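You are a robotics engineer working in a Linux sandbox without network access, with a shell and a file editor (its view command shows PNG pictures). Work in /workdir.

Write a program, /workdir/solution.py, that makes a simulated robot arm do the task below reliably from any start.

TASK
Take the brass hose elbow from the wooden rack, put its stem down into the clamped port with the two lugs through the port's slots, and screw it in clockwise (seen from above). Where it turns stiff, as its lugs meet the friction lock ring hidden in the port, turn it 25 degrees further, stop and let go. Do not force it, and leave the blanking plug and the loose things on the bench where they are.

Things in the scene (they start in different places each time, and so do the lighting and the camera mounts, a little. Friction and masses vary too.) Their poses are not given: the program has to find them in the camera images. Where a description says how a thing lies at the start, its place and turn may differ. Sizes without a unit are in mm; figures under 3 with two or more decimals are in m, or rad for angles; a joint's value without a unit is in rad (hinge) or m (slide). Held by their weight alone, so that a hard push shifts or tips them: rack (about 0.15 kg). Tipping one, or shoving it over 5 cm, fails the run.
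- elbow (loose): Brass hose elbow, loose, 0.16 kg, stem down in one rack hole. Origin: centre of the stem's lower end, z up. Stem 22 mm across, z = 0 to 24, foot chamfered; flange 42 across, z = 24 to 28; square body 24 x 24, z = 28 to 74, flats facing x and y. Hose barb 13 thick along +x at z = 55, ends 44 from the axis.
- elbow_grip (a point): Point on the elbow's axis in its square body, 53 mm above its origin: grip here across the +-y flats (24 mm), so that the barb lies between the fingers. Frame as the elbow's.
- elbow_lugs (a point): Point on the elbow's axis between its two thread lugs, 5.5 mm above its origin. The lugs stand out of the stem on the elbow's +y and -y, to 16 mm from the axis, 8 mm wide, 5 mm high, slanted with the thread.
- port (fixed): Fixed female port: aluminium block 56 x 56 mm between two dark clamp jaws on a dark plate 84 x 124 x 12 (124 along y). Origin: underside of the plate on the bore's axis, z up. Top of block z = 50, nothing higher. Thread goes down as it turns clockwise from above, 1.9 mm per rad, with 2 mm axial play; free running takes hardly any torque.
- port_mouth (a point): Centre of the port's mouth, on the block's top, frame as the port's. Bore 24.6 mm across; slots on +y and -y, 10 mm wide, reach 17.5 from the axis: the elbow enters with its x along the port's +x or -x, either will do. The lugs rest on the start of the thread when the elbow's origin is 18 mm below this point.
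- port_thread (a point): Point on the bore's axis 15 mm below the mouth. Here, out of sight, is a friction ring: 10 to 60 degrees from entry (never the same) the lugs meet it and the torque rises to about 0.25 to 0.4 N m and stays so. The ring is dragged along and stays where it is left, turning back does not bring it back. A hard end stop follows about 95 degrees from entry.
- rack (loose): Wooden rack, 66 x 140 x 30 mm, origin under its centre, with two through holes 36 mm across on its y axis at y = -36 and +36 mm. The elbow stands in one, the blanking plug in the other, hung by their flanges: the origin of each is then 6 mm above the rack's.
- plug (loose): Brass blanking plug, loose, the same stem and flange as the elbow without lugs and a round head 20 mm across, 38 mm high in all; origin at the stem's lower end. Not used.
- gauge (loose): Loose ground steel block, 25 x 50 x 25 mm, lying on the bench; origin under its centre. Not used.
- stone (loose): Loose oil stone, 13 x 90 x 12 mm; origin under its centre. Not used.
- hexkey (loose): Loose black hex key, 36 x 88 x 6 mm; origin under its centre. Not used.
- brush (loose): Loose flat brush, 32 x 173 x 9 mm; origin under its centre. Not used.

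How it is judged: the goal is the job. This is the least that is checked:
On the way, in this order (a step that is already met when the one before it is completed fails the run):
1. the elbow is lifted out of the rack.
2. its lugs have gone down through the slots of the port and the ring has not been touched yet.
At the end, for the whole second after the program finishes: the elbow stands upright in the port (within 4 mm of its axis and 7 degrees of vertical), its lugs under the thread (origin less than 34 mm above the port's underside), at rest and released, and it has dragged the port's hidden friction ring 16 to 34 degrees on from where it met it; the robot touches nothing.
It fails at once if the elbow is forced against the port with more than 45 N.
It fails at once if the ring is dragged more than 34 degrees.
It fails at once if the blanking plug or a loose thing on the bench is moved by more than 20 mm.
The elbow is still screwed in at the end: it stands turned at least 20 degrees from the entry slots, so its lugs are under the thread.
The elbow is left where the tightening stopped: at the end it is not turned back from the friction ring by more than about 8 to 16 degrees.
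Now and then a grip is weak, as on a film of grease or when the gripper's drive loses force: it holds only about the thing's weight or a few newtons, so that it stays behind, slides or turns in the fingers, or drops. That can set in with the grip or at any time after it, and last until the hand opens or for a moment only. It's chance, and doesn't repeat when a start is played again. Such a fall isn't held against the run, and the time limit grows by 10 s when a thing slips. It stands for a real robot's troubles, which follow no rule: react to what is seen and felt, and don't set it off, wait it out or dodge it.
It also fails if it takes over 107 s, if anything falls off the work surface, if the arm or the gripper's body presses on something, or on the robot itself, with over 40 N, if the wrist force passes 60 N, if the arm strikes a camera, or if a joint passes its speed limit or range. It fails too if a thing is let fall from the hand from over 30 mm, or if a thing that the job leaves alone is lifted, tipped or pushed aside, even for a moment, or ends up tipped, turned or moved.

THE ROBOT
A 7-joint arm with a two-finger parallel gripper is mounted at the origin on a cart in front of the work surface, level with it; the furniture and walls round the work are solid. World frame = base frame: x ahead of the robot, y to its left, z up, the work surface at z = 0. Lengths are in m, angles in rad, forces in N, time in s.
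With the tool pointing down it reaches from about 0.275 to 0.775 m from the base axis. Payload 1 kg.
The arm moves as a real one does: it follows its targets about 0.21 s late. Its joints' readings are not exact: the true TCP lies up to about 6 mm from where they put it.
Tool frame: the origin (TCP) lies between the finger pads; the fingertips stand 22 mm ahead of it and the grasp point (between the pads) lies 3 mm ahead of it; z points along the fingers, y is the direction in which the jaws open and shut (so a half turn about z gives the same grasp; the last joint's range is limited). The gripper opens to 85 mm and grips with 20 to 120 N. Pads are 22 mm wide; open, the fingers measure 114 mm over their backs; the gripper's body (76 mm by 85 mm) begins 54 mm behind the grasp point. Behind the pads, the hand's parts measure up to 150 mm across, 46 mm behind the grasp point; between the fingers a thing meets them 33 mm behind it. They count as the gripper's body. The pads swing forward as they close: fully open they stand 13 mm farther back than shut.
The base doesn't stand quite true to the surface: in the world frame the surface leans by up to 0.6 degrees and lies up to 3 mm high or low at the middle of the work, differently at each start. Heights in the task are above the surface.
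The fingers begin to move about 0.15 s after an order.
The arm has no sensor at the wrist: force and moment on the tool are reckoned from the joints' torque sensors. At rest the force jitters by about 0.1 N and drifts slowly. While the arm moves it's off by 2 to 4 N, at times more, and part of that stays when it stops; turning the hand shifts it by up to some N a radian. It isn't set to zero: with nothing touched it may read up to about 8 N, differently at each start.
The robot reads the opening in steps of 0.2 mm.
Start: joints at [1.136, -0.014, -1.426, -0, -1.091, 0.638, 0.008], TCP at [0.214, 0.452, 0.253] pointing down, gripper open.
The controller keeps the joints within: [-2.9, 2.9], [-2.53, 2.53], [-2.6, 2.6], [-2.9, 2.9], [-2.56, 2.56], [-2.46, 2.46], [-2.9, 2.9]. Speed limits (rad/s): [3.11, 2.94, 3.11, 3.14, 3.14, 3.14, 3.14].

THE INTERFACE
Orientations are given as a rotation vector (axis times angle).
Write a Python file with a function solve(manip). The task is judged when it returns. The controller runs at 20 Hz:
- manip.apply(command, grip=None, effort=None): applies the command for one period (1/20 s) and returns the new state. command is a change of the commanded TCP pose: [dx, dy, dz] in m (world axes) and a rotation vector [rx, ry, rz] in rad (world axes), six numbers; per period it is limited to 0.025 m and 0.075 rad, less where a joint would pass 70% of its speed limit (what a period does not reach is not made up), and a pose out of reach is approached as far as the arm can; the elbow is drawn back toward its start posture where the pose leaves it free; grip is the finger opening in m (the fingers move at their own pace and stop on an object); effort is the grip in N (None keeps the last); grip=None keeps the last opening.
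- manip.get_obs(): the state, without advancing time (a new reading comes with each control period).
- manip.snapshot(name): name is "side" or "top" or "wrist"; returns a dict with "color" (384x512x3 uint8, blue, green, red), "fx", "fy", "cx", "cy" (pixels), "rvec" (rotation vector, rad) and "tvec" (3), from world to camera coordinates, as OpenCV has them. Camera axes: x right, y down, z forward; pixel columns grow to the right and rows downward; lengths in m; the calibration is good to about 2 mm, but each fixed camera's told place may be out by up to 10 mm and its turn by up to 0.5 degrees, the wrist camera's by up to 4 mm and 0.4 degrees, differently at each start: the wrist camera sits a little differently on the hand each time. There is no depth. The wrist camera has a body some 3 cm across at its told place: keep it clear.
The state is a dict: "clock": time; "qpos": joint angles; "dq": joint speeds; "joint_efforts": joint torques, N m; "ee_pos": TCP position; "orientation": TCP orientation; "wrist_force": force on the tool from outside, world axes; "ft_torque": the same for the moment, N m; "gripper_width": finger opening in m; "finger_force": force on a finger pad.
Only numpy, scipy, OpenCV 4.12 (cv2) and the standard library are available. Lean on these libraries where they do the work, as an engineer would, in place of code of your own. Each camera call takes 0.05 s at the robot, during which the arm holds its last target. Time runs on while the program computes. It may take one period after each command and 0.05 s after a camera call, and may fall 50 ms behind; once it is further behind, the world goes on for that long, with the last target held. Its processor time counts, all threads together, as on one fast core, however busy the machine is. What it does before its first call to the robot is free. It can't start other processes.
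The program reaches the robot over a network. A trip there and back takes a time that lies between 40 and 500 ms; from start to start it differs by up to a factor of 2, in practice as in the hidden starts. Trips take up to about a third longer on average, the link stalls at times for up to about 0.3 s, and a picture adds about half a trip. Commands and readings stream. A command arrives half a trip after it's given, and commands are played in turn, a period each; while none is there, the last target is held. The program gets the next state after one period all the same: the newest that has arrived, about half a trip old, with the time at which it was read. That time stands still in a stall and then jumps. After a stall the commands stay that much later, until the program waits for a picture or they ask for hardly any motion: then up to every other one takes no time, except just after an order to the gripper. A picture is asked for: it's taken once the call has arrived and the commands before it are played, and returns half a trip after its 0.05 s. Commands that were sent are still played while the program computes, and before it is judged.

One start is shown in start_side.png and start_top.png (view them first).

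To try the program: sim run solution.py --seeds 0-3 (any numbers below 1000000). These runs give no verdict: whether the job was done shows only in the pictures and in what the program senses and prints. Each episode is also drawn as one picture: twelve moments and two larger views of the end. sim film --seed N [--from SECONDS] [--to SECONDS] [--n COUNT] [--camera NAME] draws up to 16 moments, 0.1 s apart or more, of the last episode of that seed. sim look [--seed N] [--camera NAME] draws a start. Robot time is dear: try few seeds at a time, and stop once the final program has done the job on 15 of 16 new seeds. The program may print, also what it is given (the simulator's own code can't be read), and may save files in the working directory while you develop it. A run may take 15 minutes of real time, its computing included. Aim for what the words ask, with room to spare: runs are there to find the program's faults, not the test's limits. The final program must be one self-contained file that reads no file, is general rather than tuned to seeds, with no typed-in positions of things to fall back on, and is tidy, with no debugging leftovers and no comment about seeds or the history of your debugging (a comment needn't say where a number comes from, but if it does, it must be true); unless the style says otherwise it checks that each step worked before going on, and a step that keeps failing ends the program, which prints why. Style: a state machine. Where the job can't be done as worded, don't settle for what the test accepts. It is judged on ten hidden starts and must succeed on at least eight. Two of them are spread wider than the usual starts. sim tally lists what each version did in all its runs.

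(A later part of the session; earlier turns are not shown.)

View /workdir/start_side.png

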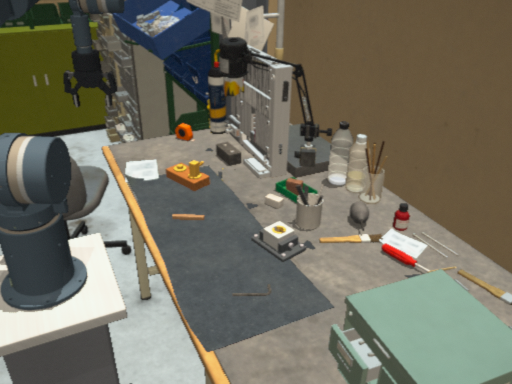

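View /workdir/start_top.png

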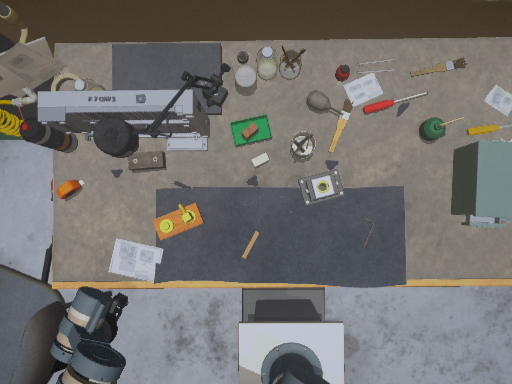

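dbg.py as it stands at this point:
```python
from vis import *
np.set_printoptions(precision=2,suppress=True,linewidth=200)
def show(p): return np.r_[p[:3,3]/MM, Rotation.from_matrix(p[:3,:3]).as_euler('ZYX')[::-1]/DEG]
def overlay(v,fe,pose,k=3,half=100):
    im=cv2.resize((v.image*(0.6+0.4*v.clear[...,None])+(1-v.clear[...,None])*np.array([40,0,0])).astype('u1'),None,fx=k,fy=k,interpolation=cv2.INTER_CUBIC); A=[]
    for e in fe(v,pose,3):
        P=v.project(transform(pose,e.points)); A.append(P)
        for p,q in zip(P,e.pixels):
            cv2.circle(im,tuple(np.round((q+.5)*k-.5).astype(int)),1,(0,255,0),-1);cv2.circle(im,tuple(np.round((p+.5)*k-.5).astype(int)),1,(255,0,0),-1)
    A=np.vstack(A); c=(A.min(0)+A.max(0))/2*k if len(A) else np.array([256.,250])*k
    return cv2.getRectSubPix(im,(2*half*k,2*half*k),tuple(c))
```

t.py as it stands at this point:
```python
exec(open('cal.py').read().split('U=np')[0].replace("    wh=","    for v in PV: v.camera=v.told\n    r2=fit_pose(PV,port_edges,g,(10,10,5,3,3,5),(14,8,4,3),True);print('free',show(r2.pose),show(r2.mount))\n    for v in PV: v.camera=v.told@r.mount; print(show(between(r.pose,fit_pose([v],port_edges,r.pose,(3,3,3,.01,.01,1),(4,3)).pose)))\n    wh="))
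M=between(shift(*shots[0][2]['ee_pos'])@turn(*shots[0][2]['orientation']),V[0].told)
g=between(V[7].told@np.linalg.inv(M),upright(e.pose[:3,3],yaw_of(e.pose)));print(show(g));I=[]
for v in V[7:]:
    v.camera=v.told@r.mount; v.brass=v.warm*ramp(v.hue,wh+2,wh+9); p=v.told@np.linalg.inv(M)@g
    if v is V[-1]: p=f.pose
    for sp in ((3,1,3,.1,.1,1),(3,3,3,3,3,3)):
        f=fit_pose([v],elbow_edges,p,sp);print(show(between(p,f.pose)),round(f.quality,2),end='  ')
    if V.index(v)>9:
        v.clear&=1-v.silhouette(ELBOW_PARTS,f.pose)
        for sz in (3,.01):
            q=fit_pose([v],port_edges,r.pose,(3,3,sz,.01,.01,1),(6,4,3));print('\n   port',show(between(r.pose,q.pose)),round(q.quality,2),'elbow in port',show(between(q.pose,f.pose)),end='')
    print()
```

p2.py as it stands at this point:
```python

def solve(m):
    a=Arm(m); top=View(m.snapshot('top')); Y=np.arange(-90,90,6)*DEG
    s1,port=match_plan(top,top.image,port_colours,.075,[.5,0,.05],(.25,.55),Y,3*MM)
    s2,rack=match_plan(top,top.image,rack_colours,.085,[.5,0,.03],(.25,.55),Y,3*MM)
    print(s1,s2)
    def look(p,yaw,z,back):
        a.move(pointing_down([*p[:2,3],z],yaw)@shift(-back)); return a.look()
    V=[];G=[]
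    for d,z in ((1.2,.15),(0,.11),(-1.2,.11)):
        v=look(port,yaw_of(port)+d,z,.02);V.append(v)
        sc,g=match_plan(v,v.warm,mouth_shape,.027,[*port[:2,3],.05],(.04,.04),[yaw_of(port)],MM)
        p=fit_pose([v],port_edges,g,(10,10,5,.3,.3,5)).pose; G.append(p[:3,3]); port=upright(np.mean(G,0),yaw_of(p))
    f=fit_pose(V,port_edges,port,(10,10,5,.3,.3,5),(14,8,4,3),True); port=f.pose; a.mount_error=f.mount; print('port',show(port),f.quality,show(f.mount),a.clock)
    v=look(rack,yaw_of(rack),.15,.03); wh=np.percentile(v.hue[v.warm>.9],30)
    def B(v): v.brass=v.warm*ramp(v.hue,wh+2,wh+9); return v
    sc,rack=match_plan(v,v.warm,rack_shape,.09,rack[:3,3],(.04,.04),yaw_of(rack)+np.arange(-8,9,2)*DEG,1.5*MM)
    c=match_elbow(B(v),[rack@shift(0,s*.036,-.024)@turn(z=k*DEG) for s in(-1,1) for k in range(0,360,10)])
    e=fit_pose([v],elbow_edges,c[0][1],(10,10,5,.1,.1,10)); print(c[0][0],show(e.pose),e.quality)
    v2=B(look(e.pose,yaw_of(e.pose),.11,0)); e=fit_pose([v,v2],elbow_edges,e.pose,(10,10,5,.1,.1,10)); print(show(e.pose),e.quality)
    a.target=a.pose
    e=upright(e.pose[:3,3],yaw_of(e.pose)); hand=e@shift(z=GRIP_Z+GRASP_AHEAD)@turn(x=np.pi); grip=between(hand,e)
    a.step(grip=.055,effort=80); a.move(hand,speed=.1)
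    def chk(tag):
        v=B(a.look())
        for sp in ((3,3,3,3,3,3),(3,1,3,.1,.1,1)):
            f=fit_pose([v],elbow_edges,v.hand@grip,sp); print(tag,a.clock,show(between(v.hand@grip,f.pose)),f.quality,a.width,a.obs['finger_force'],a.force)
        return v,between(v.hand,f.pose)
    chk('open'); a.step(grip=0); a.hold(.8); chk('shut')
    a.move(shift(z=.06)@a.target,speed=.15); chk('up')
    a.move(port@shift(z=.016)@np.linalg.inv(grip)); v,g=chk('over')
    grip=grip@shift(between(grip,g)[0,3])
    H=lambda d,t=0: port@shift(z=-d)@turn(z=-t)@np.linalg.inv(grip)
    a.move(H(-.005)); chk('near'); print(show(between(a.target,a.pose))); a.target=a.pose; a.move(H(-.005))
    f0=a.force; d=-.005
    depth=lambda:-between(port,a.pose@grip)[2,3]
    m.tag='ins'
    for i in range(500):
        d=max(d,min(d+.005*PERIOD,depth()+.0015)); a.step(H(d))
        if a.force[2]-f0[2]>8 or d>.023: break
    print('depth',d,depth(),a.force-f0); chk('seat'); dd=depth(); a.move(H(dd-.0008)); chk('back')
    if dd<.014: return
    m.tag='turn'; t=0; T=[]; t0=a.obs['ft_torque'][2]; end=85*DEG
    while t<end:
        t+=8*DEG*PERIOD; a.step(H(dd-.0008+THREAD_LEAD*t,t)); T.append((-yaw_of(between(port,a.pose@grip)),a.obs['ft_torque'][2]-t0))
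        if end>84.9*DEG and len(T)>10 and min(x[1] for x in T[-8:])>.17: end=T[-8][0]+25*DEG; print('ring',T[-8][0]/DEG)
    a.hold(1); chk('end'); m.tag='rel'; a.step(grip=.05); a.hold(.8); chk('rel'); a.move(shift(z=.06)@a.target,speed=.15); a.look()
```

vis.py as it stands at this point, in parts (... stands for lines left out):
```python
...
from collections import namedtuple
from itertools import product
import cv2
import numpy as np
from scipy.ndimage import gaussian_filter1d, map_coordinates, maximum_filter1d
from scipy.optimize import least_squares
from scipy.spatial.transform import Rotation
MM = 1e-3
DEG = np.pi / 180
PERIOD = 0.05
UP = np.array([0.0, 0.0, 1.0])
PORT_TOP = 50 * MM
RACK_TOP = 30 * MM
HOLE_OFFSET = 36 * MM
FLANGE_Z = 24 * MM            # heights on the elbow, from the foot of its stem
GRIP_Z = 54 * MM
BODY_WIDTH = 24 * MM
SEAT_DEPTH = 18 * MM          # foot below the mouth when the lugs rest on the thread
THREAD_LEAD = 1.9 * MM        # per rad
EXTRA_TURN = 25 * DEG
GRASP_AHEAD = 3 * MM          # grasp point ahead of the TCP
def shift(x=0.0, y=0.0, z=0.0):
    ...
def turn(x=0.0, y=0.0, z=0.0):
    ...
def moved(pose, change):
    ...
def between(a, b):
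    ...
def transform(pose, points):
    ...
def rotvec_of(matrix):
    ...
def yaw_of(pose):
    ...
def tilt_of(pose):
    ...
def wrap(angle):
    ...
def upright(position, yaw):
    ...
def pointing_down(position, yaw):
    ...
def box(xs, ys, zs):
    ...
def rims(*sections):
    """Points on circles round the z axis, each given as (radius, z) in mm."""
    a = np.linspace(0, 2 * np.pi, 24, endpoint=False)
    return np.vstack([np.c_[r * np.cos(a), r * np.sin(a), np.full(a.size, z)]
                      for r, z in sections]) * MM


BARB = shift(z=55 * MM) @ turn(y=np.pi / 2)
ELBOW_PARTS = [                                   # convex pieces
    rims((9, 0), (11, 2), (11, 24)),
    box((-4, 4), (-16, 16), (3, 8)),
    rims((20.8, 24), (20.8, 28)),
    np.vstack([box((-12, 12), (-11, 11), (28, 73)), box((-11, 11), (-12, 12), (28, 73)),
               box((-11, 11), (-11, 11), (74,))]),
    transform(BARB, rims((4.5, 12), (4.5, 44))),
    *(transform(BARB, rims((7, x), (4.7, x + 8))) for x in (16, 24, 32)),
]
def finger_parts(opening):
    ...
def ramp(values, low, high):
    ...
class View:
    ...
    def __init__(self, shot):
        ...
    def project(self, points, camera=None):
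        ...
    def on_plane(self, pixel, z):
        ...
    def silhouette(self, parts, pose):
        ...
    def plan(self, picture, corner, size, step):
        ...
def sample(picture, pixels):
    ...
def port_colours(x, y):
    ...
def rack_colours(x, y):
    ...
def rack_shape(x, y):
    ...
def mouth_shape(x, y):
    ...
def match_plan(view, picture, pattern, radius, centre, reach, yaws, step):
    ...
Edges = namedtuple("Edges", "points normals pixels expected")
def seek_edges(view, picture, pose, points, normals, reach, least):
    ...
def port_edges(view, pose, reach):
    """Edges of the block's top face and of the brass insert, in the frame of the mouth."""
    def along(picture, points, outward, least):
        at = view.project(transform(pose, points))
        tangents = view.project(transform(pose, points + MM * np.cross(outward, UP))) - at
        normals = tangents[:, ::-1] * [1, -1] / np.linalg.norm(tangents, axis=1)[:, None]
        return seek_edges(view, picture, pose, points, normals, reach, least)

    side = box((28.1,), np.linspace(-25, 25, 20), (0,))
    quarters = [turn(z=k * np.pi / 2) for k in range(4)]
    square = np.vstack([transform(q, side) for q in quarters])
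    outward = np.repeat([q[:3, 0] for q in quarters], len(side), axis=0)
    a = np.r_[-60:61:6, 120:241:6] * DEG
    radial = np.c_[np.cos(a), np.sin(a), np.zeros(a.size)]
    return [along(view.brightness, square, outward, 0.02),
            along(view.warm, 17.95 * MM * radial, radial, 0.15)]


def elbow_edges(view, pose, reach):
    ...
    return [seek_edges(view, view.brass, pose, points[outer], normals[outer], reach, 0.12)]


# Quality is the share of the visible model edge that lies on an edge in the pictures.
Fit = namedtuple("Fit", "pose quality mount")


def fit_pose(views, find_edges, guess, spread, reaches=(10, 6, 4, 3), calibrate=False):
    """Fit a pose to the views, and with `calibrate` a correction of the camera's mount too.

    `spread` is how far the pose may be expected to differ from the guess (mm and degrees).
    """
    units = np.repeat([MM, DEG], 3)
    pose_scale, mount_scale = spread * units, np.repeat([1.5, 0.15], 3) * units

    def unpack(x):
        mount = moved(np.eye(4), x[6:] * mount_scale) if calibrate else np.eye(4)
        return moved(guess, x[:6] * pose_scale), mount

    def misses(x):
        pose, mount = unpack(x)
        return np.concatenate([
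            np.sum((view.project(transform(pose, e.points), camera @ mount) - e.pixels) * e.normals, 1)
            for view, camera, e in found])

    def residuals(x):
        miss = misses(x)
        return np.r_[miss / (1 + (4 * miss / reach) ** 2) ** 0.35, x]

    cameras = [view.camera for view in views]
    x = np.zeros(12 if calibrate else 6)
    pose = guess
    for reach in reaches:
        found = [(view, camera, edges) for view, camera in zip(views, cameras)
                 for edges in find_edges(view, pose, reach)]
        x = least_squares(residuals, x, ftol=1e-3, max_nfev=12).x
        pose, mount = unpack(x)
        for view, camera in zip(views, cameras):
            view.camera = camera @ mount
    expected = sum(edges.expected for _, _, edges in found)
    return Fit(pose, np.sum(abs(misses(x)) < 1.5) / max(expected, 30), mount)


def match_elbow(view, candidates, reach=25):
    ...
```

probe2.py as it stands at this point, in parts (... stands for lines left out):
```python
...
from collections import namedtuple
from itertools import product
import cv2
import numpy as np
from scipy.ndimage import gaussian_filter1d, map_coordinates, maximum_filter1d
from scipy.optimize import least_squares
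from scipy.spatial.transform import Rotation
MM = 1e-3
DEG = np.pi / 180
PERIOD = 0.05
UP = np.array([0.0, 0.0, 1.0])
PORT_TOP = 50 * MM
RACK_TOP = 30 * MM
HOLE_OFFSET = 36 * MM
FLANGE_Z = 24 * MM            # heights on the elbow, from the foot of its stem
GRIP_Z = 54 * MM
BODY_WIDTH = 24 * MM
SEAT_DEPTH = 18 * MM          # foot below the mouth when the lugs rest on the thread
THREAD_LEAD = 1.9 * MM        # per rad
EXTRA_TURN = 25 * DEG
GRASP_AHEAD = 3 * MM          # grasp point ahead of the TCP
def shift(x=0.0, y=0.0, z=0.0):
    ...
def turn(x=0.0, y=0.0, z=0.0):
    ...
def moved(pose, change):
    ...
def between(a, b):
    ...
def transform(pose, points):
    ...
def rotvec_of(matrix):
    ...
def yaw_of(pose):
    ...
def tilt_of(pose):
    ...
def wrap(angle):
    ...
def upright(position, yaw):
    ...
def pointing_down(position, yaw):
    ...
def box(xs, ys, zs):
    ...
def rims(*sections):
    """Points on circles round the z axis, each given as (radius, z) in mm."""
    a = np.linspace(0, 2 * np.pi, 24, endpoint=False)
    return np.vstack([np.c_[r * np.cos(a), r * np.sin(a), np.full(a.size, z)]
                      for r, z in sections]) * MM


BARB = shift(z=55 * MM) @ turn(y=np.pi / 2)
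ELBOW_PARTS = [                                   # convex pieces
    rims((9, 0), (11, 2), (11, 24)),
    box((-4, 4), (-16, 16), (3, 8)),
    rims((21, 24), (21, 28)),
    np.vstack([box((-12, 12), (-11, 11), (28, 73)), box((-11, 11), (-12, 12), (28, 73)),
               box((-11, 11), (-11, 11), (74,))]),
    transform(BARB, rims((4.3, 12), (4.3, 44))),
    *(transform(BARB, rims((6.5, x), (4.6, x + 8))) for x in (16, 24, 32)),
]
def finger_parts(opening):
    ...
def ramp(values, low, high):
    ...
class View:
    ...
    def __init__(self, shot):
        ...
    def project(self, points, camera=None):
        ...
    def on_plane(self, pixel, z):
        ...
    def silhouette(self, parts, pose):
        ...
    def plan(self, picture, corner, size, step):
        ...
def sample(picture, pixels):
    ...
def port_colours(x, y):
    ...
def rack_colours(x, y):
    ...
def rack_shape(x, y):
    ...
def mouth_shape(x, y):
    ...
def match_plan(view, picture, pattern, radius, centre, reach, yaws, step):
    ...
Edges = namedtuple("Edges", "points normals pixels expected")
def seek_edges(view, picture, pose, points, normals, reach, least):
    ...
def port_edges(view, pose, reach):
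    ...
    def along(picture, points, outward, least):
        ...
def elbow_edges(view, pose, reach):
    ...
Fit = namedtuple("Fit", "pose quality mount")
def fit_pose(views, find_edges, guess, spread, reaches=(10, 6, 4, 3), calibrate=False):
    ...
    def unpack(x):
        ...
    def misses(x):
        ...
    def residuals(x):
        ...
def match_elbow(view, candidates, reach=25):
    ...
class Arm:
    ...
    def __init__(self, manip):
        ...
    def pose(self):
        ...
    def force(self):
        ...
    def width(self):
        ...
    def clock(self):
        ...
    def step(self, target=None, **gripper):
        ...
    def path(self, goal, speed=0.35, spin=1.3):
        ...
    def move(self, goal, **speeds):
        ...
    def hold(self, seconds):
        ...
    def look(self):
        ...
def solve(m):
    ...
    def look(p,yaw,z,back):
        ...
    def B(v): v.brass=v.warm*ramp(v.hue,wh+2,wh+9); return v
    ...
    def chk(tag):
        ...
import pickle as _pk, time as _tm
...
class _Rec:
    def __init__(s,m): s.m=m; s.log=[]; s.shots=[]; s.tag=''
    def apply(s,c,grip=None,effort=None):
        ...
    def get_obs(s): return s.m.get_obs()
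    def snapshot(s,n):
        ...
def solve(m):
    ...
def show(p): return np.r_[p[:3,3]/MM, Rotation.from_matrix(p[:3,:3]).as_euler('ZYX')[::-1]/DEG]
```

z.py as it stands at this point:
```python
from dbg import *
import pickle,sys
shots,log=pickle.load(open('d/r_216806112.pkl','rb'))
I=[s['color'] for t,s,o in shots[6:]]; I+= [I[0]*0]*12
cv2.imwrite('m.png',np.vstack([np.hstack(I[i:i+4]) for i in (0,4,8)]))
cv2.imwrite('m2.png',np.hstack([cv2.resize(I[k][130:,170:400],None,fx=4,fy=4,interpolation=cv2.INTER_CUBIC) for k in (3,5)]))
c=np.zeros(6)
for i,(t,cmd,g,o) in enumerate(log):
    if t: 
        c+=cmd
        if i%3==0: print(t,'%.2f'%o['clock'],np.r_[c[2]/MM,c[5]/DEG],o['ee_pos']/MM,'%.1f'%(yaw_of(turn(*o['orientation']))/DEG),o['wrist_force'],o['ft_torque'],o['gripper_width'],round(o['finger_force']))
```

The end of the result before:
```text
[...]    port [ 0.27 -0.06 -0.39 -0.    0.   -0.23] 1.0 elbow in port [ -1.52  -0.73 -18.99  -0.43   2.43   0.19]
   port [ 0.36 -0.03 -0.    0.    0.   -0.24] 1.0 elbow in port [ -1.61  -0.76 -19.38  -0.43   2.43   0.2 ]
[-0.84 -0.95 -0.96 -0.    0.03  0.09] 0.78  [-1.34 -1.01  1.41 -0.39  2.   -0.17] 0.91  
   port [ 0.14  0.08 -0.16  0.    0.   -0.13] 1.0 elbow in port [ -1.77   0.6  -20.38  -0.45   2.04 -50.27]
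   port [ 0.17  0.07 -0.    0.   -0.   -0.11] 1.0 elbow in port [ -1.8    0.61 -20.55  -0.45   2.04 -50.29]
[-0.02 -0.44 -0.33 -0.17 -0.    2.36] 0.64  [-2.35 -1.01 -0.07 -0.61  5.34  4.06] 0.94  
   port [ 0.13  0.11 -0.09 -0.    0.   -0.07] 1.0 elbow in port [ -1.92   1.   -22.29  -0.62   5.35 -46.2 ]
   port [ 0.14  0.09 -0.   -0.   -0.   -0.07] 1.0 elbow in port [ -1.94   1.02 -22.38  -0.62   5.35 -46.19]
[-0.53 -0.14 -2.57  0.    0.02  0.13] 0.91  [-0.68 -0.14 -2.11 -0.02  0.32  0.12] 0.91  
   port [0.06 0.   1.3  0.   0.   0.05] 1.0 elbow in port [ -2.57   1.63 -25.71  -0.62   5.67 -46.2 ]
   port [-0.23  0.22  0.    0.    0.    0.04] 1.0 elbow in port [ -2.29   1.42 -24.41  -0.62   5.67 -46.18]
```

```bash
cd /workdir; python3 - <<'E'
s=open('p2.py').read()
s=s.replace("    v2=B(look(e.pose","""    m.tag='orbit'
    E=upright(e.pose[:3,3],yaw_of(e.pose))
    for yaw,rx,ry in ((0,0,-.45),(0,.6,-.3),(0,-.6,-.3),(1.3,0,.35),(-1.3,0,.35),(0,0,.3)):
        a.move(E@shift(z=.05)@turn(z=yaw)@turn(rx,ry,0)@shift(z=.06)@turn(x=np.pi)); a.hold(.3); a.look()
    m.tag=''
    v2=B(look(e.pose""")
s=s[:s.index("    a.move(port@shift(z=.016)")]+"""    a.move(port@shift(z=.016)@np.linalg.inv(grip)); chk('over')
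    mid=a.target.copy(); mid[:2,3]=(port[:2,3]+rack[:2,3])/2; a.move(mid); chk('mid'); m.snapshot('side'); m.tag='drop'; a.step(grip=.03); a.hold(1); a.step(grip=.085)
    a.move(shift(z=.05)@a.target); a.look(); m.snapshot('side'); m.snapshot('top')
"""
open('p3.py','w').write(s)
E
cat vis.py arm.py p3.py rec.py > probe3.py; sim run probe3.py --seeds 0-0
cat > z.py <<'E'
from dbg import *
import pickle,sys,glob,os
f=sys.argv[1] if len(sys.argv)>1 else max(glob.glob('d/r_*'),key=os.path.getmtime)
k=int(sys.argv[2]) if len(sys.argv)>2 else 6
shots,log=pickle.load(open(f,'rb'))
I=[cv2.putText(s['color'].copy(),'%d %s %.1f'%(i,t,o['clock']),(5,20),0,.6,(255,255,0),2) for i,(t,s,o) in enumerate(shots)][k:k+20]; n=len(I); I+= [I[0]*0]*4
cv2.imwrite('m.png',np.vstack([np.hstack(I[i:i+4]) for i in range(0,n,4)]))
E
python3 z.py
```

View /workdir/m.png

```text
seed 0: ran (43.93 s, 0.61 s of it while the program computed)
  peaks (forces smoothed over 0.04 s; joint_speed as a share of its limit): {'wrist_N': 12.44, 'joint_speed': 0.61}
  printed:
    d/r_218205_2216.pkl
    0.885852038860321 0.9132041931152344
    port [ 534.08 -131.15   74.44    0.02    0.05  -21.71] 0.19398907103825136 [ 6.77  1.99  2.72 -0.03  0.23  0.01] 9.4
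    0.8765161648763325 [477.   213.91   8.25   0.03   0.06 -23.03] 0.9809523809523809
    [476.71 214.3    7.33  -0.     0.11 -23.57] 0.5857740585774058
    open 31.575 [-4.7   1.11 -2.19  0.27  1.42  0.5 ] 0.9461077844311377 0.05508 0.0 [ 4.66 -1.   -5.22]
    open 31.575 [-4.18  0.86 -3.54  0.02  0.03  0.3 ] 0.9085365853658537 0.05508 0.0 [ 4.66 -1.   -5.22]
    shut 33.2583 [ 1.81 -4.07  2.74 -1.15 -2.41  1.29] 0.22784810126582278 0.023256 79.35402631759644 [ 4.38 -1.35  7.75]
    shut 33.2583 [ 2.96 -2.02  7.65  0.01 -0.01  0.16] 0.18823529411764706 0.023256 79.35402631759644 [ 4.38 -1.35  7.75]
    up 34.6417 [ 0.06 -4.36  1.71  0.96 -1.5  -0.76] 0.23376623376623376 0.023256 78.393394947052 [ 5.47 -1.14 -6.3 ]
    up 34.6417 [ 2.7  -2.28  7.28  0.01 -0.01 -0.19] 0.20689655172413793 0.023256 78.393394947052 [ 5.47 -1.14 -6.3 ]
    over 37.0833 [ 0.3  -4.21  1.79  1.19 -1.65 -0.87] 0.16666666666666666 0.023256 78.39723944664001 [ 4.88 -0.63 -6.88]
    over 37.0833 [-1.55 -0.82  1.71  0.01 -0.   -0.5 ] 0.16455696202531644 0.023256 78.39723944664001 [ 4.88 -0.63 -6.88]
    mid 38.6833 [ 0.83 -3.49  2.02  0.84 -2.01 -0.54] 0.18085106382978725 0.023256 78.39980006217957 [ 5.13 -0.39 -7.04]
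    mid 38.6833 [ 2.59 -1.71  7.19  0.   -0.01  0.29] 0.18823529411764706 0.023256 78.39980006217957 [ 5.13 -0.39 -7.04]
seed 0 drawn, picture: /workdir/pics/film_6_0.png
1 run
```

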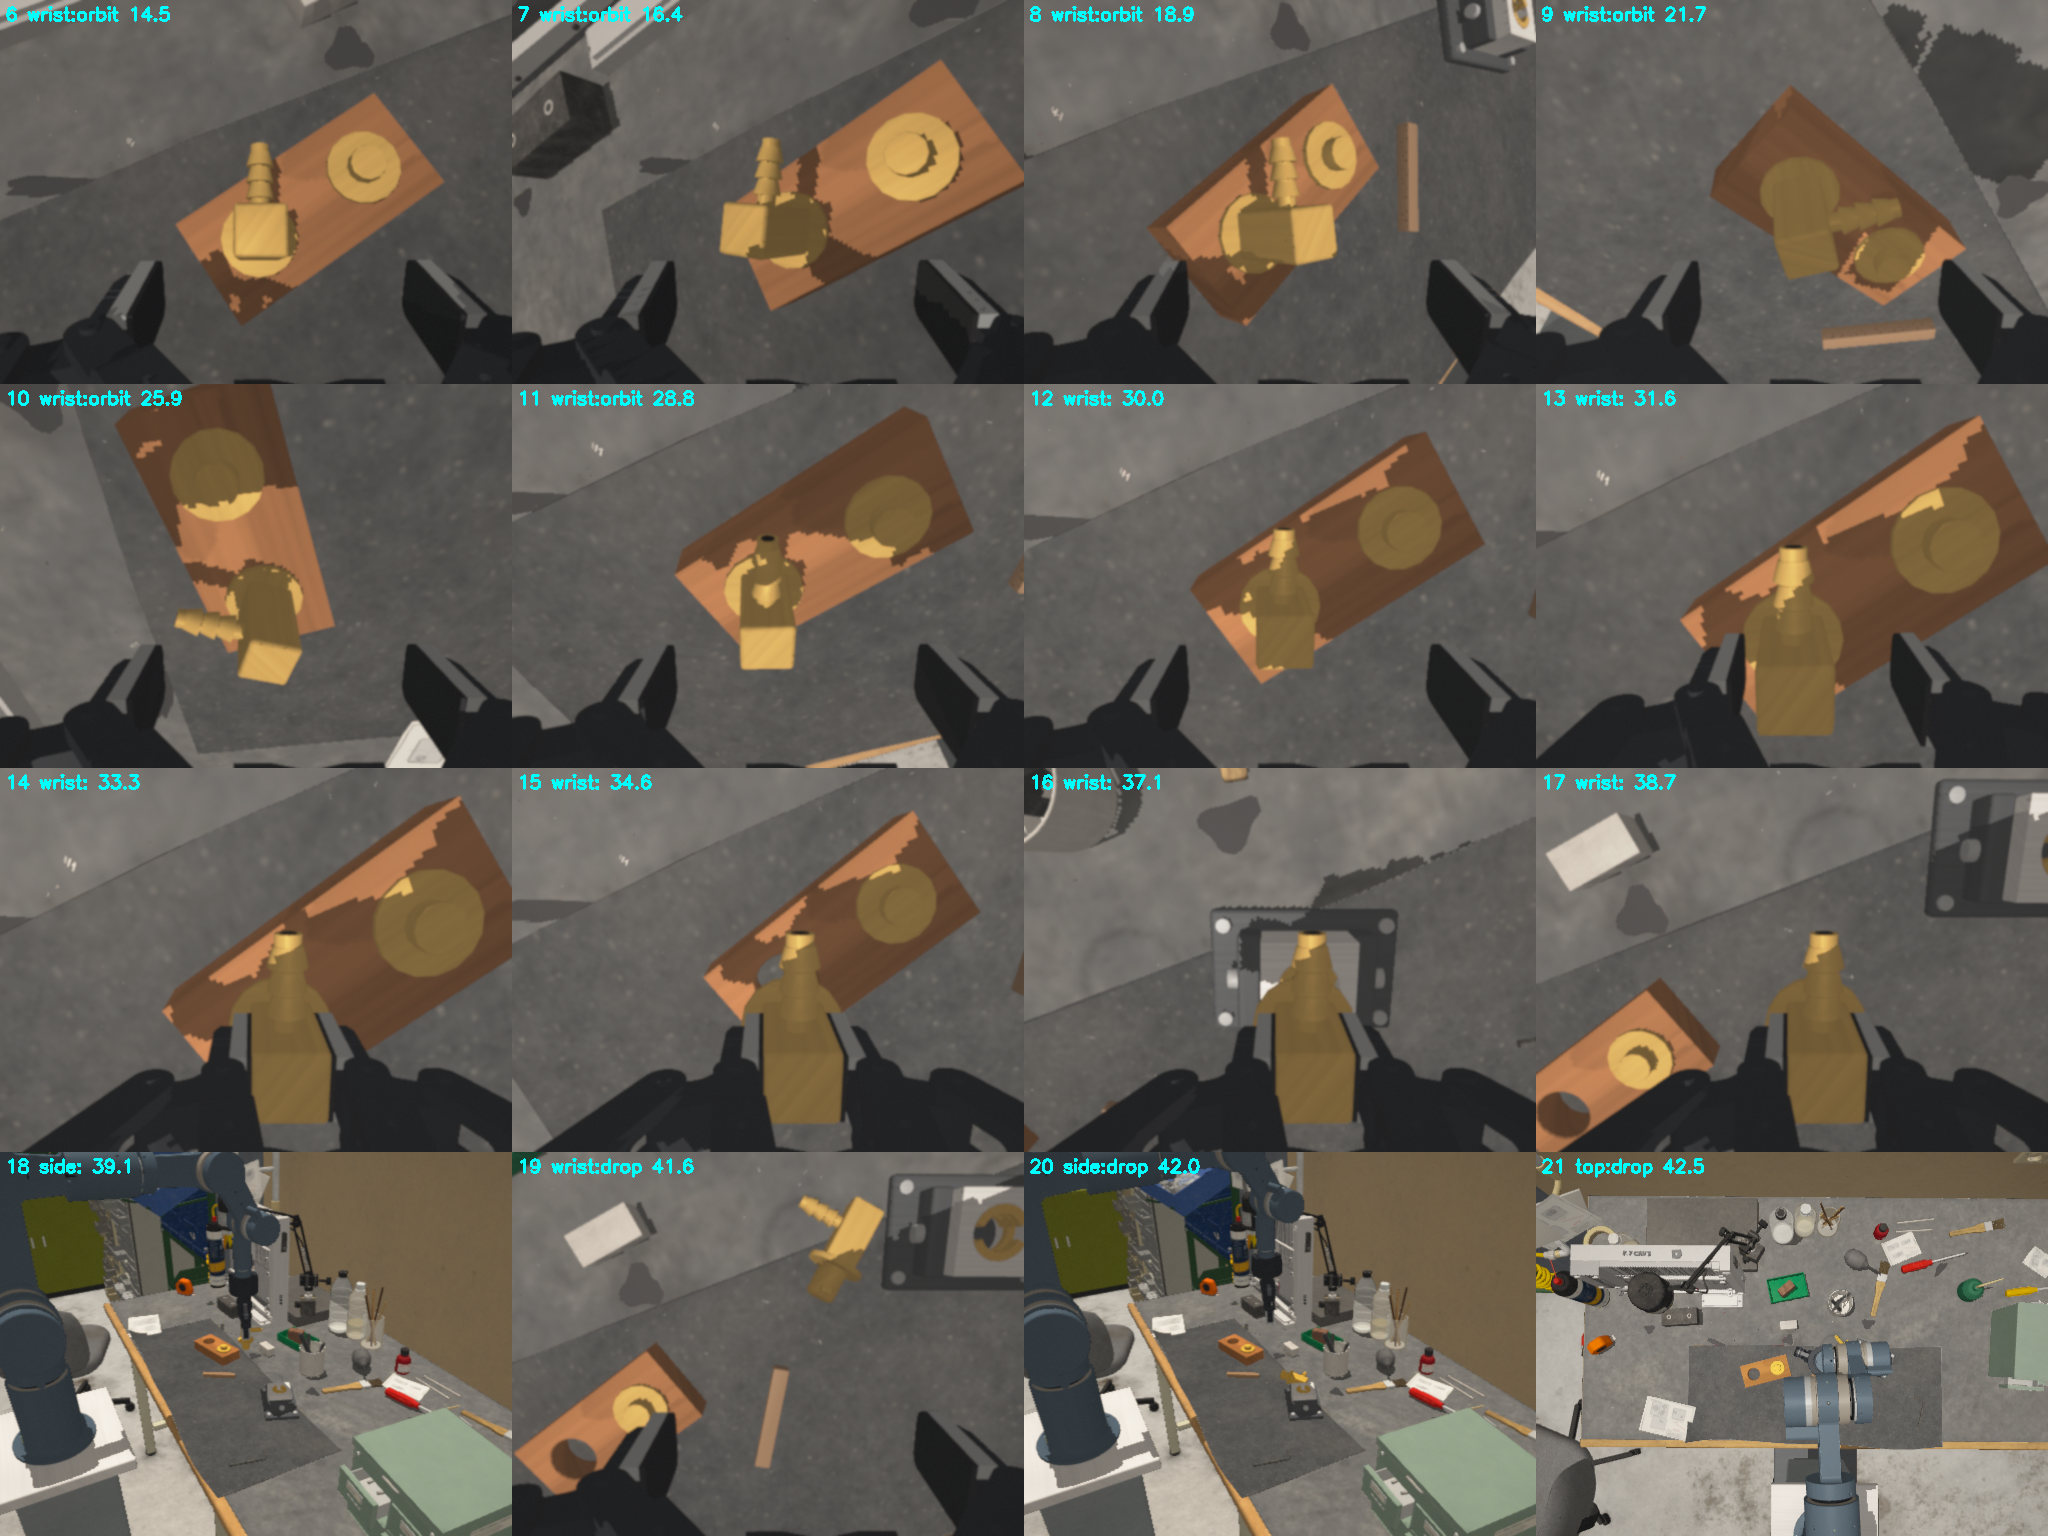

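```bash
cd /workdir; cat > t.py <<'E'
from dbg import *
import pickle
shots,log=pickle.load(open('d/r_218205_2216.pkl','rb'))
V=[View(s) for t,s,o in shots];top=V[1];Y=np.arange(-90,90,6)*DEG
s1,port=match_plan(top,top.image,port_colours,.075,[.5,0,.05],(.25,.55),Y,3*MM);print(show(port));I=[]
for v in V[2:5]:
    sc,g=match_plan(v,v.warm,mouth_shape,.027,[*port[:2,3],.05],(.04,.04),[yaw_of(port)],MM)
    p=fit_pose([v],port_edges,g,(10,10,5,.3,.3,5));print(sc,show(g),show(p.pose),p.quality);I.append(overlay(v,port_edges,p.pose))
cv2.imwrite('m.png',np.hstack(I))
E
python3 t.py
```

View /workdir/m.png

```text
[ 527. -138.   50.    0.    0.  -24.]
0.8614717721939087 [ 521. -135.   50.    0.    0.  -24.] [ 520.97 -135.34   52.3    -0.      0.04  -21.8 ] 1.0
0.8494403958320618 [ 520. -134.   50.    0.    0.  -24.] [ 520.08 -134.44   51.45    0.06    0.03  -21.66] 0.9754098360655737
0.8603928089141846 [ 521. -133.   50.    0.    0.  -24.] [ 521.04 -132.89   51.49    0.04   -0.01  -21.88] 0.8442622950819673
```

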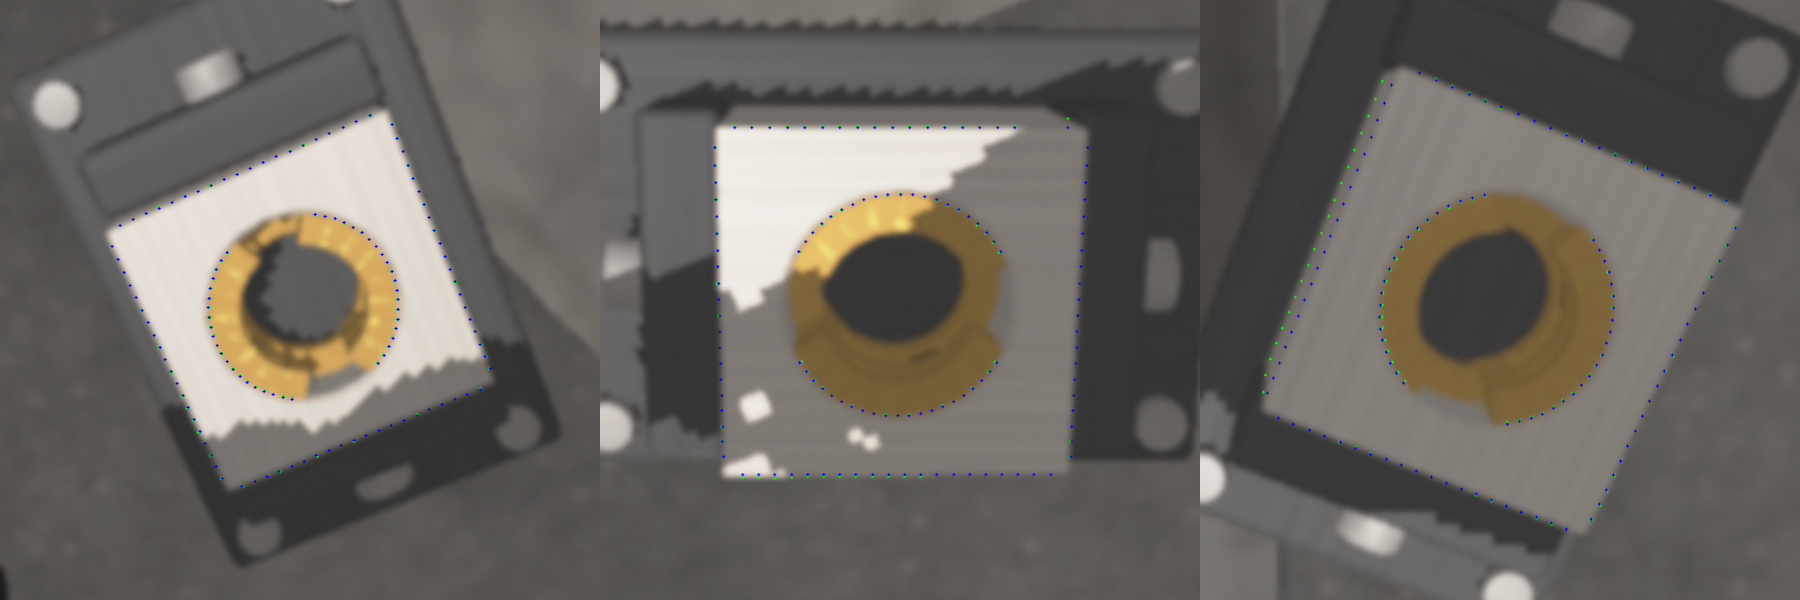

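```bash
cd /workdir; python3 - <<'E'
s=open('vis.py').read()
s=s.replace('''    a = np.r_[-60:61:6''','''    # In shadow a side face looks like the top, so only edges that hide theirs are used.
    outline = outward @ between(pose, view.camera)[:3, 3] < 28 * MM
    a = np.r_[-60:61:6''').replace("along(view.brightness, square, outward, 0.02)","along(view.brightness, square[outline], outward[outline], 0.02)")
s=s.replace('''reaches=(10, 6, 4, 3), calibrate=False):
    """Fit a pose to the views, and with `calibrate` a correction of the camera's mount too.

    `spread` is how far the pose may be expected to differ from the guess (mm and degrees).
    """
''','''reaches=(10, 6, 4, 3), seen_at=None):
    """Fit a pose to the views; `spread` is how far off the guess may be (mm and degrees).

    Given the poses `seen_at` in each view alone, the error of the camera's mount is fitted
    as well, and the views are corrected for it.
    """
    calibrate = seen_at is not None
''').replace('''    pose = guess
    for reach in reaches:
        found = [(view, camera, edges) for view, camera in zip(views, cameras)
''','''    poses = seen_at or [guess] * len(views)
    for reach in reaches:
        found = [(view, camera, edges) for view, camera, pose in zip(views, cameras, poses)
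''').replace('''        pose, mount = unpack(x)
        for view, camera in zip''','''        pose, mount = unpack(x)
        poses = [pose] * len(views)
        for view, camera in zip''')
open('vis.py','w').write(s)
E
cat > t.py <<'E'
from dbg import *
import pickle,vis
shots,log=pickle.load(open('d/r_218205_2216.pkl','rb'))
V=[View(s) for t,s,o in shots];top=V[1];Y=np.arange(-90,90,6)*DEG
for v,(t,s,o) in zip(V,shots): v.hand=shift(*o['ee_pos'])@turn(*o['orientation']);v.clear=1-v.silhouette(finger_parts(o['gripper_width']),v.hand)
s1,port=match_plan(top,top.image,port_colours,.075,[.5,0,.05],(.25,.55),Y,3*MM);G=[]
for v in V[2:5]:
    sc,g=match_plan(v,v.warm,mouth_shape,.027,[*port[:2,3],.05],(.04,.04),[yaw_of(port)],MM)
    G.append(fit_pose([v],port_edges,g,(3,3,4,.3,.3,4),(8,5,3)).pose)
r=fit_pose(V[2:5],port_edges,G[1],(10,10,5,.3,.3,5),(4,3),G);print(show(r.pose),r.quality,show(r.mount))
wh=np.percentile(V[5].hue[V[5].warm>.9],30)
for v in V[5:]: v.camera=v.camera@r.mount; v.brass=v.warm*ramp(v.hue,wh+2,wh+9)
EV=V[5:14]
e=match_elbow(V[5],[upright([.477,.214,.007],-23*DEG)])[0][1]
e=fit_pose(EV,elbow_edges,e,(10,10,5,3,3,10));print(show(e.pose),e.quality);e=e.pose
P0=list(vis.ELBOW_PARTS)
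def model(x0,L,r0,r1,rc,bz,top,rf,ch):
    B=shift(z=bz*MM)@turn(y=np.pi/2);a=12-ch
    vis.ELBOW_PARTS[2:]=[rims((rf,24),(rf,28)),np.vstack([box((-12,12),(-a,a),(28,top-ch)),box((-a,a),(-12,12),(28,top-ch)),box((-a,a),(-a,a),(top,))]),transform(B,rims((rc,12),(rc,44))),*(transform(B,rims((r0,x0+k*L),(r1,x0+k*L+L))) for k in (-2,-1,0))]
def cost(p,vb=0):
    model(*p);c=[]
    for v in EV:
        f=fit_pose([v],elbow_edges,e,(1,1,1,.3,.3,.3),(4,3));x=elbow_edges(v,f.pose,3)[0]
        m=((x.pixels-v.project(transform(f.pose,x.points)))*x.normals).sum(1);c.append((np.minimum(m*m,2).sum()+2*(x.expected-len(m)))/x.expected)
    if vb:
        for v in V[5:18]:
            g=e if v in EV else v.hand@between(V[13].hand,e)@shift(0,-.006)
            f=fit_pose([v],elbow_edges,g,(3,3,3,3,3,3));print(show(between(g,f.pose)),round(f.quality,2),show(between(g,fit_pose([v],elbow_edges,g,(3,3,3,.1,.1,3)).pose)))
    return np.mean(c)
p=np.array([32,8,7,4.7,4.5,55,74,20.8,1.]);b=cost(p,1)
for st in (.4,.4,.2,.2,.1):
    for i in range(9):
        for s in(st,-st):
            q=p.copy();q[i]+=s;c=cost(q)
            if c<b:b,p=c,q;break
    print(b,p)
e=fit_pose(EV,elbow_edges,e,(10,10,5,3,3,10));print(show(e.pose),e.quality);e=e.pose
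cost(p,1)
cv2.imwrite('m.png',np.hstack([overlay(v,elbow_edges,fit_pose([v],elbow_edges,e,(1,1,1,.3,.3,.3),(4,3)).pose,4,80) for v in (V[7],V[9],V[10])]))
E
python3 t.py
```

View /workdir/m.png

```text
[ 521.49 -134.28   51.26    0.13   -0.01  -21.7 ] 1.0 [-1.07 -1.17 -0.28  0.06  0.14 -0.  ]
[478.66 223.04   9.39   0.06   0.79 -23.14] 0.716
[-0.3   0.4   2.41  0.33  0.72  0.12] 1.0 [0.2  0.15 1.8  0.05 0.04 0.13]
[-0.   -1.29  1.66  0.06 -0.75  0.03] 0.93 [-0.39 -1.33  1.28  0.01 -0.02 -0.03]
[-0.56  0.3  -0.31  0.67  0.14  1.07] 0.88 [-0.49  0.09 -0.91  0.02  0.02  0.93]
[-0.09 -0.65  0.44 -1.21  0.05 -0.49] 0.86 [-0.14 -0.25 -0.38 -0.03 -0.   -0.19]
[ 0.17  0.03  1.49 -1.81  0.65 -1.15] 0.91 [ 0.54  0.32 -0.02 -0.03  0.07 -0.32]
[-0.13  1.26  0.44  0.5   0.26  1.15] 0.81 [-0.03  1.11  0.11  0.    0.01  0.89]
[-0.04  0.71  0.62  0.17  0.31 -0.18] 0.98 [ 0.07  0.55  0.44  0.03  0.01 -0.12]
[-0.31  0.21  0.88  0.26  1.02  0.1 ] 0.99 [ 0.28  0.04  0.17  0.02  0.05 -0.02]
[-0.07 -0.14 -0.42  0.2   0.42  0.1 ] 0.97 [ 0.02 -0.3  -0.91  0.03  0.01  0.04]
[-0.19 -2.76  1.51 -0.01  1.27 -0.43] 0.97 [ 0.47 -2.84  0.55  0.    0.05 -0.33]
[-0.49 -2.97  1.    0.03  1.52 -0.07] 0.97 [ 0.32 -2.96 -0.17  0.    0.04 -0.21]
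[-2.12 -2.57 -0.12 -0.09  1.21 -0.06] 0.75 [-1.4  -2.45 -0.97 -0.    0.02 -0.08]
[-0.4  -3.22  0.42  0.23  1.32 -0.19] 0.89 [ 0.07 -3.49 -0.89  0.01  0.04 -0.22]
0.2903986926193652 [32.4  7.6  7.   5.1  4.5 55.4 74.  21.2  1. ]
0.26806812505731936 [32.8  8.   6.6  5.1  4.5 55.4 74.  21.2  1. ]
0.23460846472850236 [33.   7.8  6.8  4.9  4.5 55.4 74.  21.   1.2]
0.2251692211527735 [33.   7.8  6.8  4.9  4.5 55.2 74.  21.   1.4]
0.21763626306809614 [32.9  7.8  6.7  4.9  4.5 55.1 74.1 21.   1.5]
[478.59 223.12   9.33   0.19   0.73 -23.  ] 0.772911597729116
[-0.38  0.3   0.79  0.2   0.28 -0.04] 0.99 [-0.21  0.16  0.52  0.03  0.02 -0.06]
[ 0.04 -1.31 -0.3   0.07 -0.26 -0.09] 1.0 [-0.09 -1.35 -0.53  0.   -0.01 -0.15]
[-0.49  0.45 -1.43 -0.32  0.08  0.25] 0.93 [-0.42  0.59 -1.19 -0.01  0.02  0.25]
[ 0.02 -0.88 -0.55 -0.33 -0.11  0.31] 0.92 [-0.08 -0.75 -0.72 -0.01 -0.02  0.32]
[ 0.21 -0.33  0.17 -0.65  0.5  -0.26] 0.9 [ 0.48 -0.22 -0.35 -0.01  0.08  0.26]
[-0.06  1.52 -0.39 -0.51 -0.29 -0.29] 0.88 [-0.2   1.68 -0.06 -0.01 -0.01 -0.02]
[ 0.04  0.63  0.16  0.06 -0.49 -0.21] 0.99 [-0.06  0.58  0.5   0.   -0.02 -0.21]
[-0.43  0.07 -0.6   0.11  0.36 -0.06] 1.0 [-0.25  0.   -0.79  0.03  0.02 -0.05]
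[-0.09 -0.15 -1.02  0.07 -0.12 -0.12] 1.0 [-0.16 -0.2  -0.96  0.03 -0.01 -0.12]
[-0.17 -2.8   0.31  0.03  0.27 -0.43] 0.97 [-0.06 -2.83  0.06  0.    0.02 -0.43]
[-0.53 -3.03  0.09 -0.02  0.79 -0.15] 0.99 [-0.13 -2.99 -0.5   0.    0.04 -0.2 ]
[-2.19 -2.68 -0.81 -0.23  0.65 -0.14] 0.74 [-1.9  -2.59 -1.37 -0.    0.01  0.02]
[-0.5  -3.24 -0.05  0.19  0.94 -0.25] 0.97 [-0.16 -3.44 -0.94  0.    0.03 -0.27]
```

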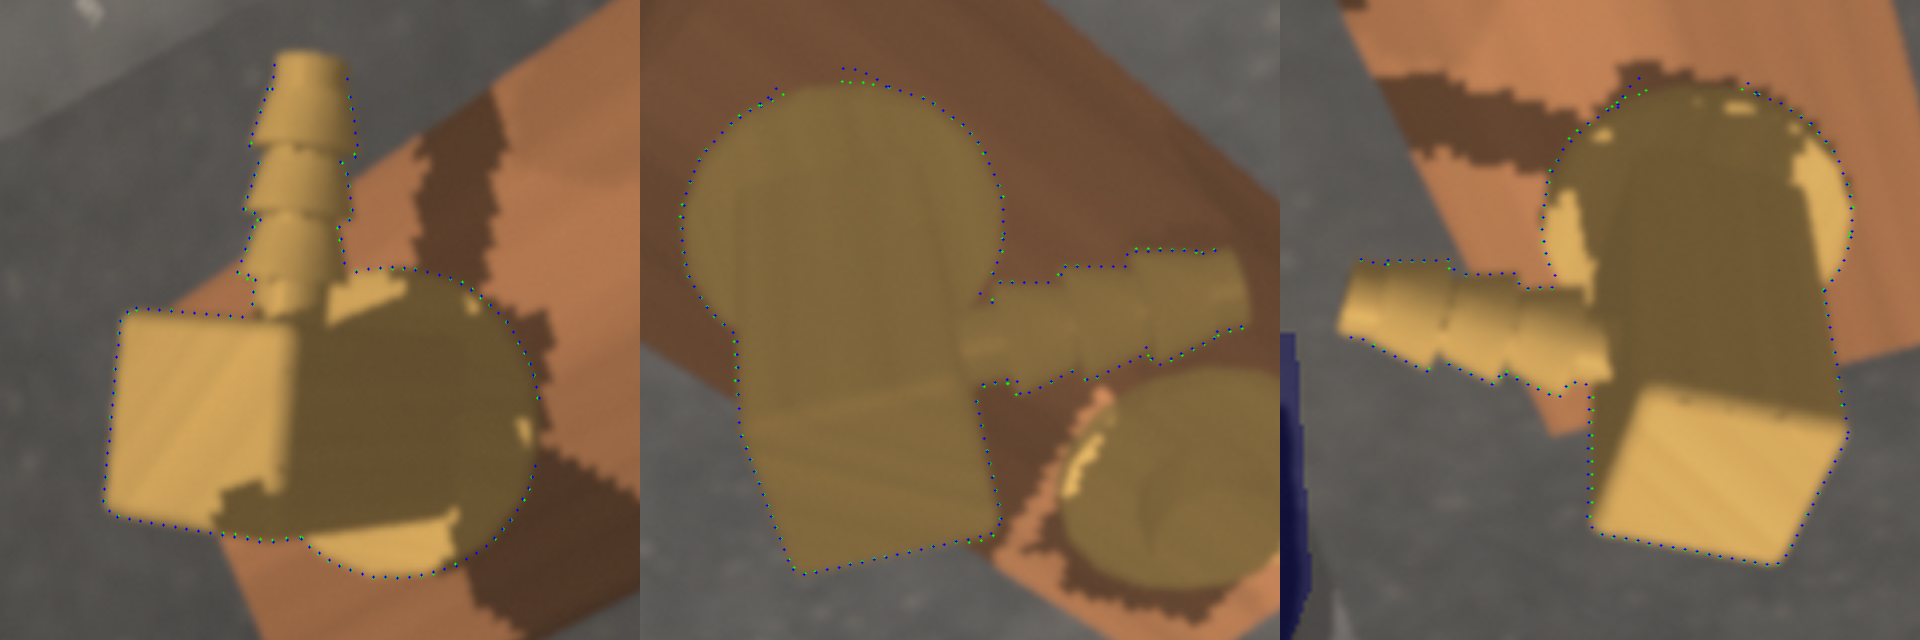

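```bash
cd /workdir; python3 - <<'E'
s=open('vis.py').read()
s=s.replace("rims((20.8, 24), (20.8, 28))","rims((21, 24), (21, 28))").replace("rims((7, x), (4.7, x + 8))) for x in (16, 24, 32)","rims((6.7, x), (4.8, x + 8))) for x in (17, 25, 33)")
s=s.replace('''    np.vstack([box((-12, 12), (-11, 11), (28, 73)), box((-11, 11), (-12, 12), (28, 73)),
               box((-11, 11), (-11, 11), (74,))]),''','''    np.vstack([box((-12, 12), (-10.5, 10.5), (28, 72.5)),
               box((-10.5, 10.5), (-12, 12), (28, 72.5)),
               box((-10.5, 10.5), (-10.5, 10.5), (74,))]),''')
open('vis.py','w').write(s)
E
cat > t.py <<'E'
from dbg import *
import pickle,glob
for f,pp,py in ((sorted(glob.glob('d/p1*'))[0],(.531,-.132),.36),(sorted(glob.glob('d/p1*'))[1],(.488,-.204),-.33),('d/r_216806112.pkl',(.441,.004),-.33),('d/r_218205_2216.pkl',(.521,-.134),-.38)):
    shots=pickle.load(open(f,'rb'))[0];V=[View(s) for t,s,o in shots];V=V[5:] if 'p1' in f else V[2:5]
    G=[fit_pose([v],port_edges,match_plan(v,v.warm,mouth_shape,.027,[*pp,.05],(.04,.04),[py],MM)[1],(3,3,4,.3,.3,4),(8,5,3)).pose for v in V]
    r=fit_pose(V,port_edges,G[1],(10,10,5,.5,.5,5),(4,3),G);print(show(r.pose),r.quality,show(r.mount))
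    a=np.arange(16)*np.pi/8;rad=np.c_[np.cos(a),np.sin(a),0*a]
    for sx,sy in product((-1,1),(-1,1)):
        p=np.array([33.*sx,53*sy,15,4.7])
        for reach in (5,3,2):
            O=[]
            for v in V:
                P=(p[:3]+p[3]*rad)*MM;n=v.project(transform(r.pose,P+MM*rad))-v.project(transform(r.pose,P));n/=np.linalg.norm(n,axis=1)[:,None]
                e=seek_edges(v,v.brightness,r.pose,P,n,reach,.02);O.append((v,e,(e.points/MM-p[:3])/p[3]))
            p=least_squares(lambda p:np.r_[np.concatenate([((v.project(transform(r.pose,(p[:3]+p[3]*d)*MM))-e.pixels)*e.normals).sum(1) for v,e,d in O]),(p[2]-15)*.3],p,loss='soft_l1',f_scale=.3).x
        print('  ',p)
E
python3 t.py
```

```text
[ 531.41 -132.12   49.78   -0.02    0.29   20.85] 0.9730392156862745 [ 1.87 -0.55 -0.16  0.1   0.32  0.07]
   [-29.9 -58.8  15.   11.4]
   [-33.   53.   15.    4.7]
   [ 33.  -53.   15.    4.7]
   [33.78 46.09 15.    2.66]
[ 488.06 -203.98   46.04    0.21    0.35  -18.7 ] 0.9975490196078431 [-0.77 -1.45 -0.38  0.19  0.04  0.02]
   [-33.  -53.   15.    4.7]
   [-31.39  48.24  15.     5.12]
   [ 30.59 -50.4    9.77   3.61]
   [32.52 52.5  15.    5.39]
[441.07   3.81  50.07   0.07   0.18 -18.82] 1.0 [ 0.13  1.47  0.42 -0.01  0.08  0.03]
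   [-33.28 -46.65  15.72   8.66]
   [-31.28  41.79  15.    12.18]
   [ 32.74 -50.97  15.     3.81]
   [29.41 52.17 14.51  5.41]
[ 521.49 -134.29   51.26    0.22   -0.02  -21.7 ] 1.0 [-1.06 -1.17 -0.28  0.06  0.14 -0.  ]
   [-37.47 -40.84  15.    20.08]
   [-33.   53.   15.    4.7]
   [ 33.26 -68.47  15.    18.07]
   [33.91 58.4  15.94 10.13]
```

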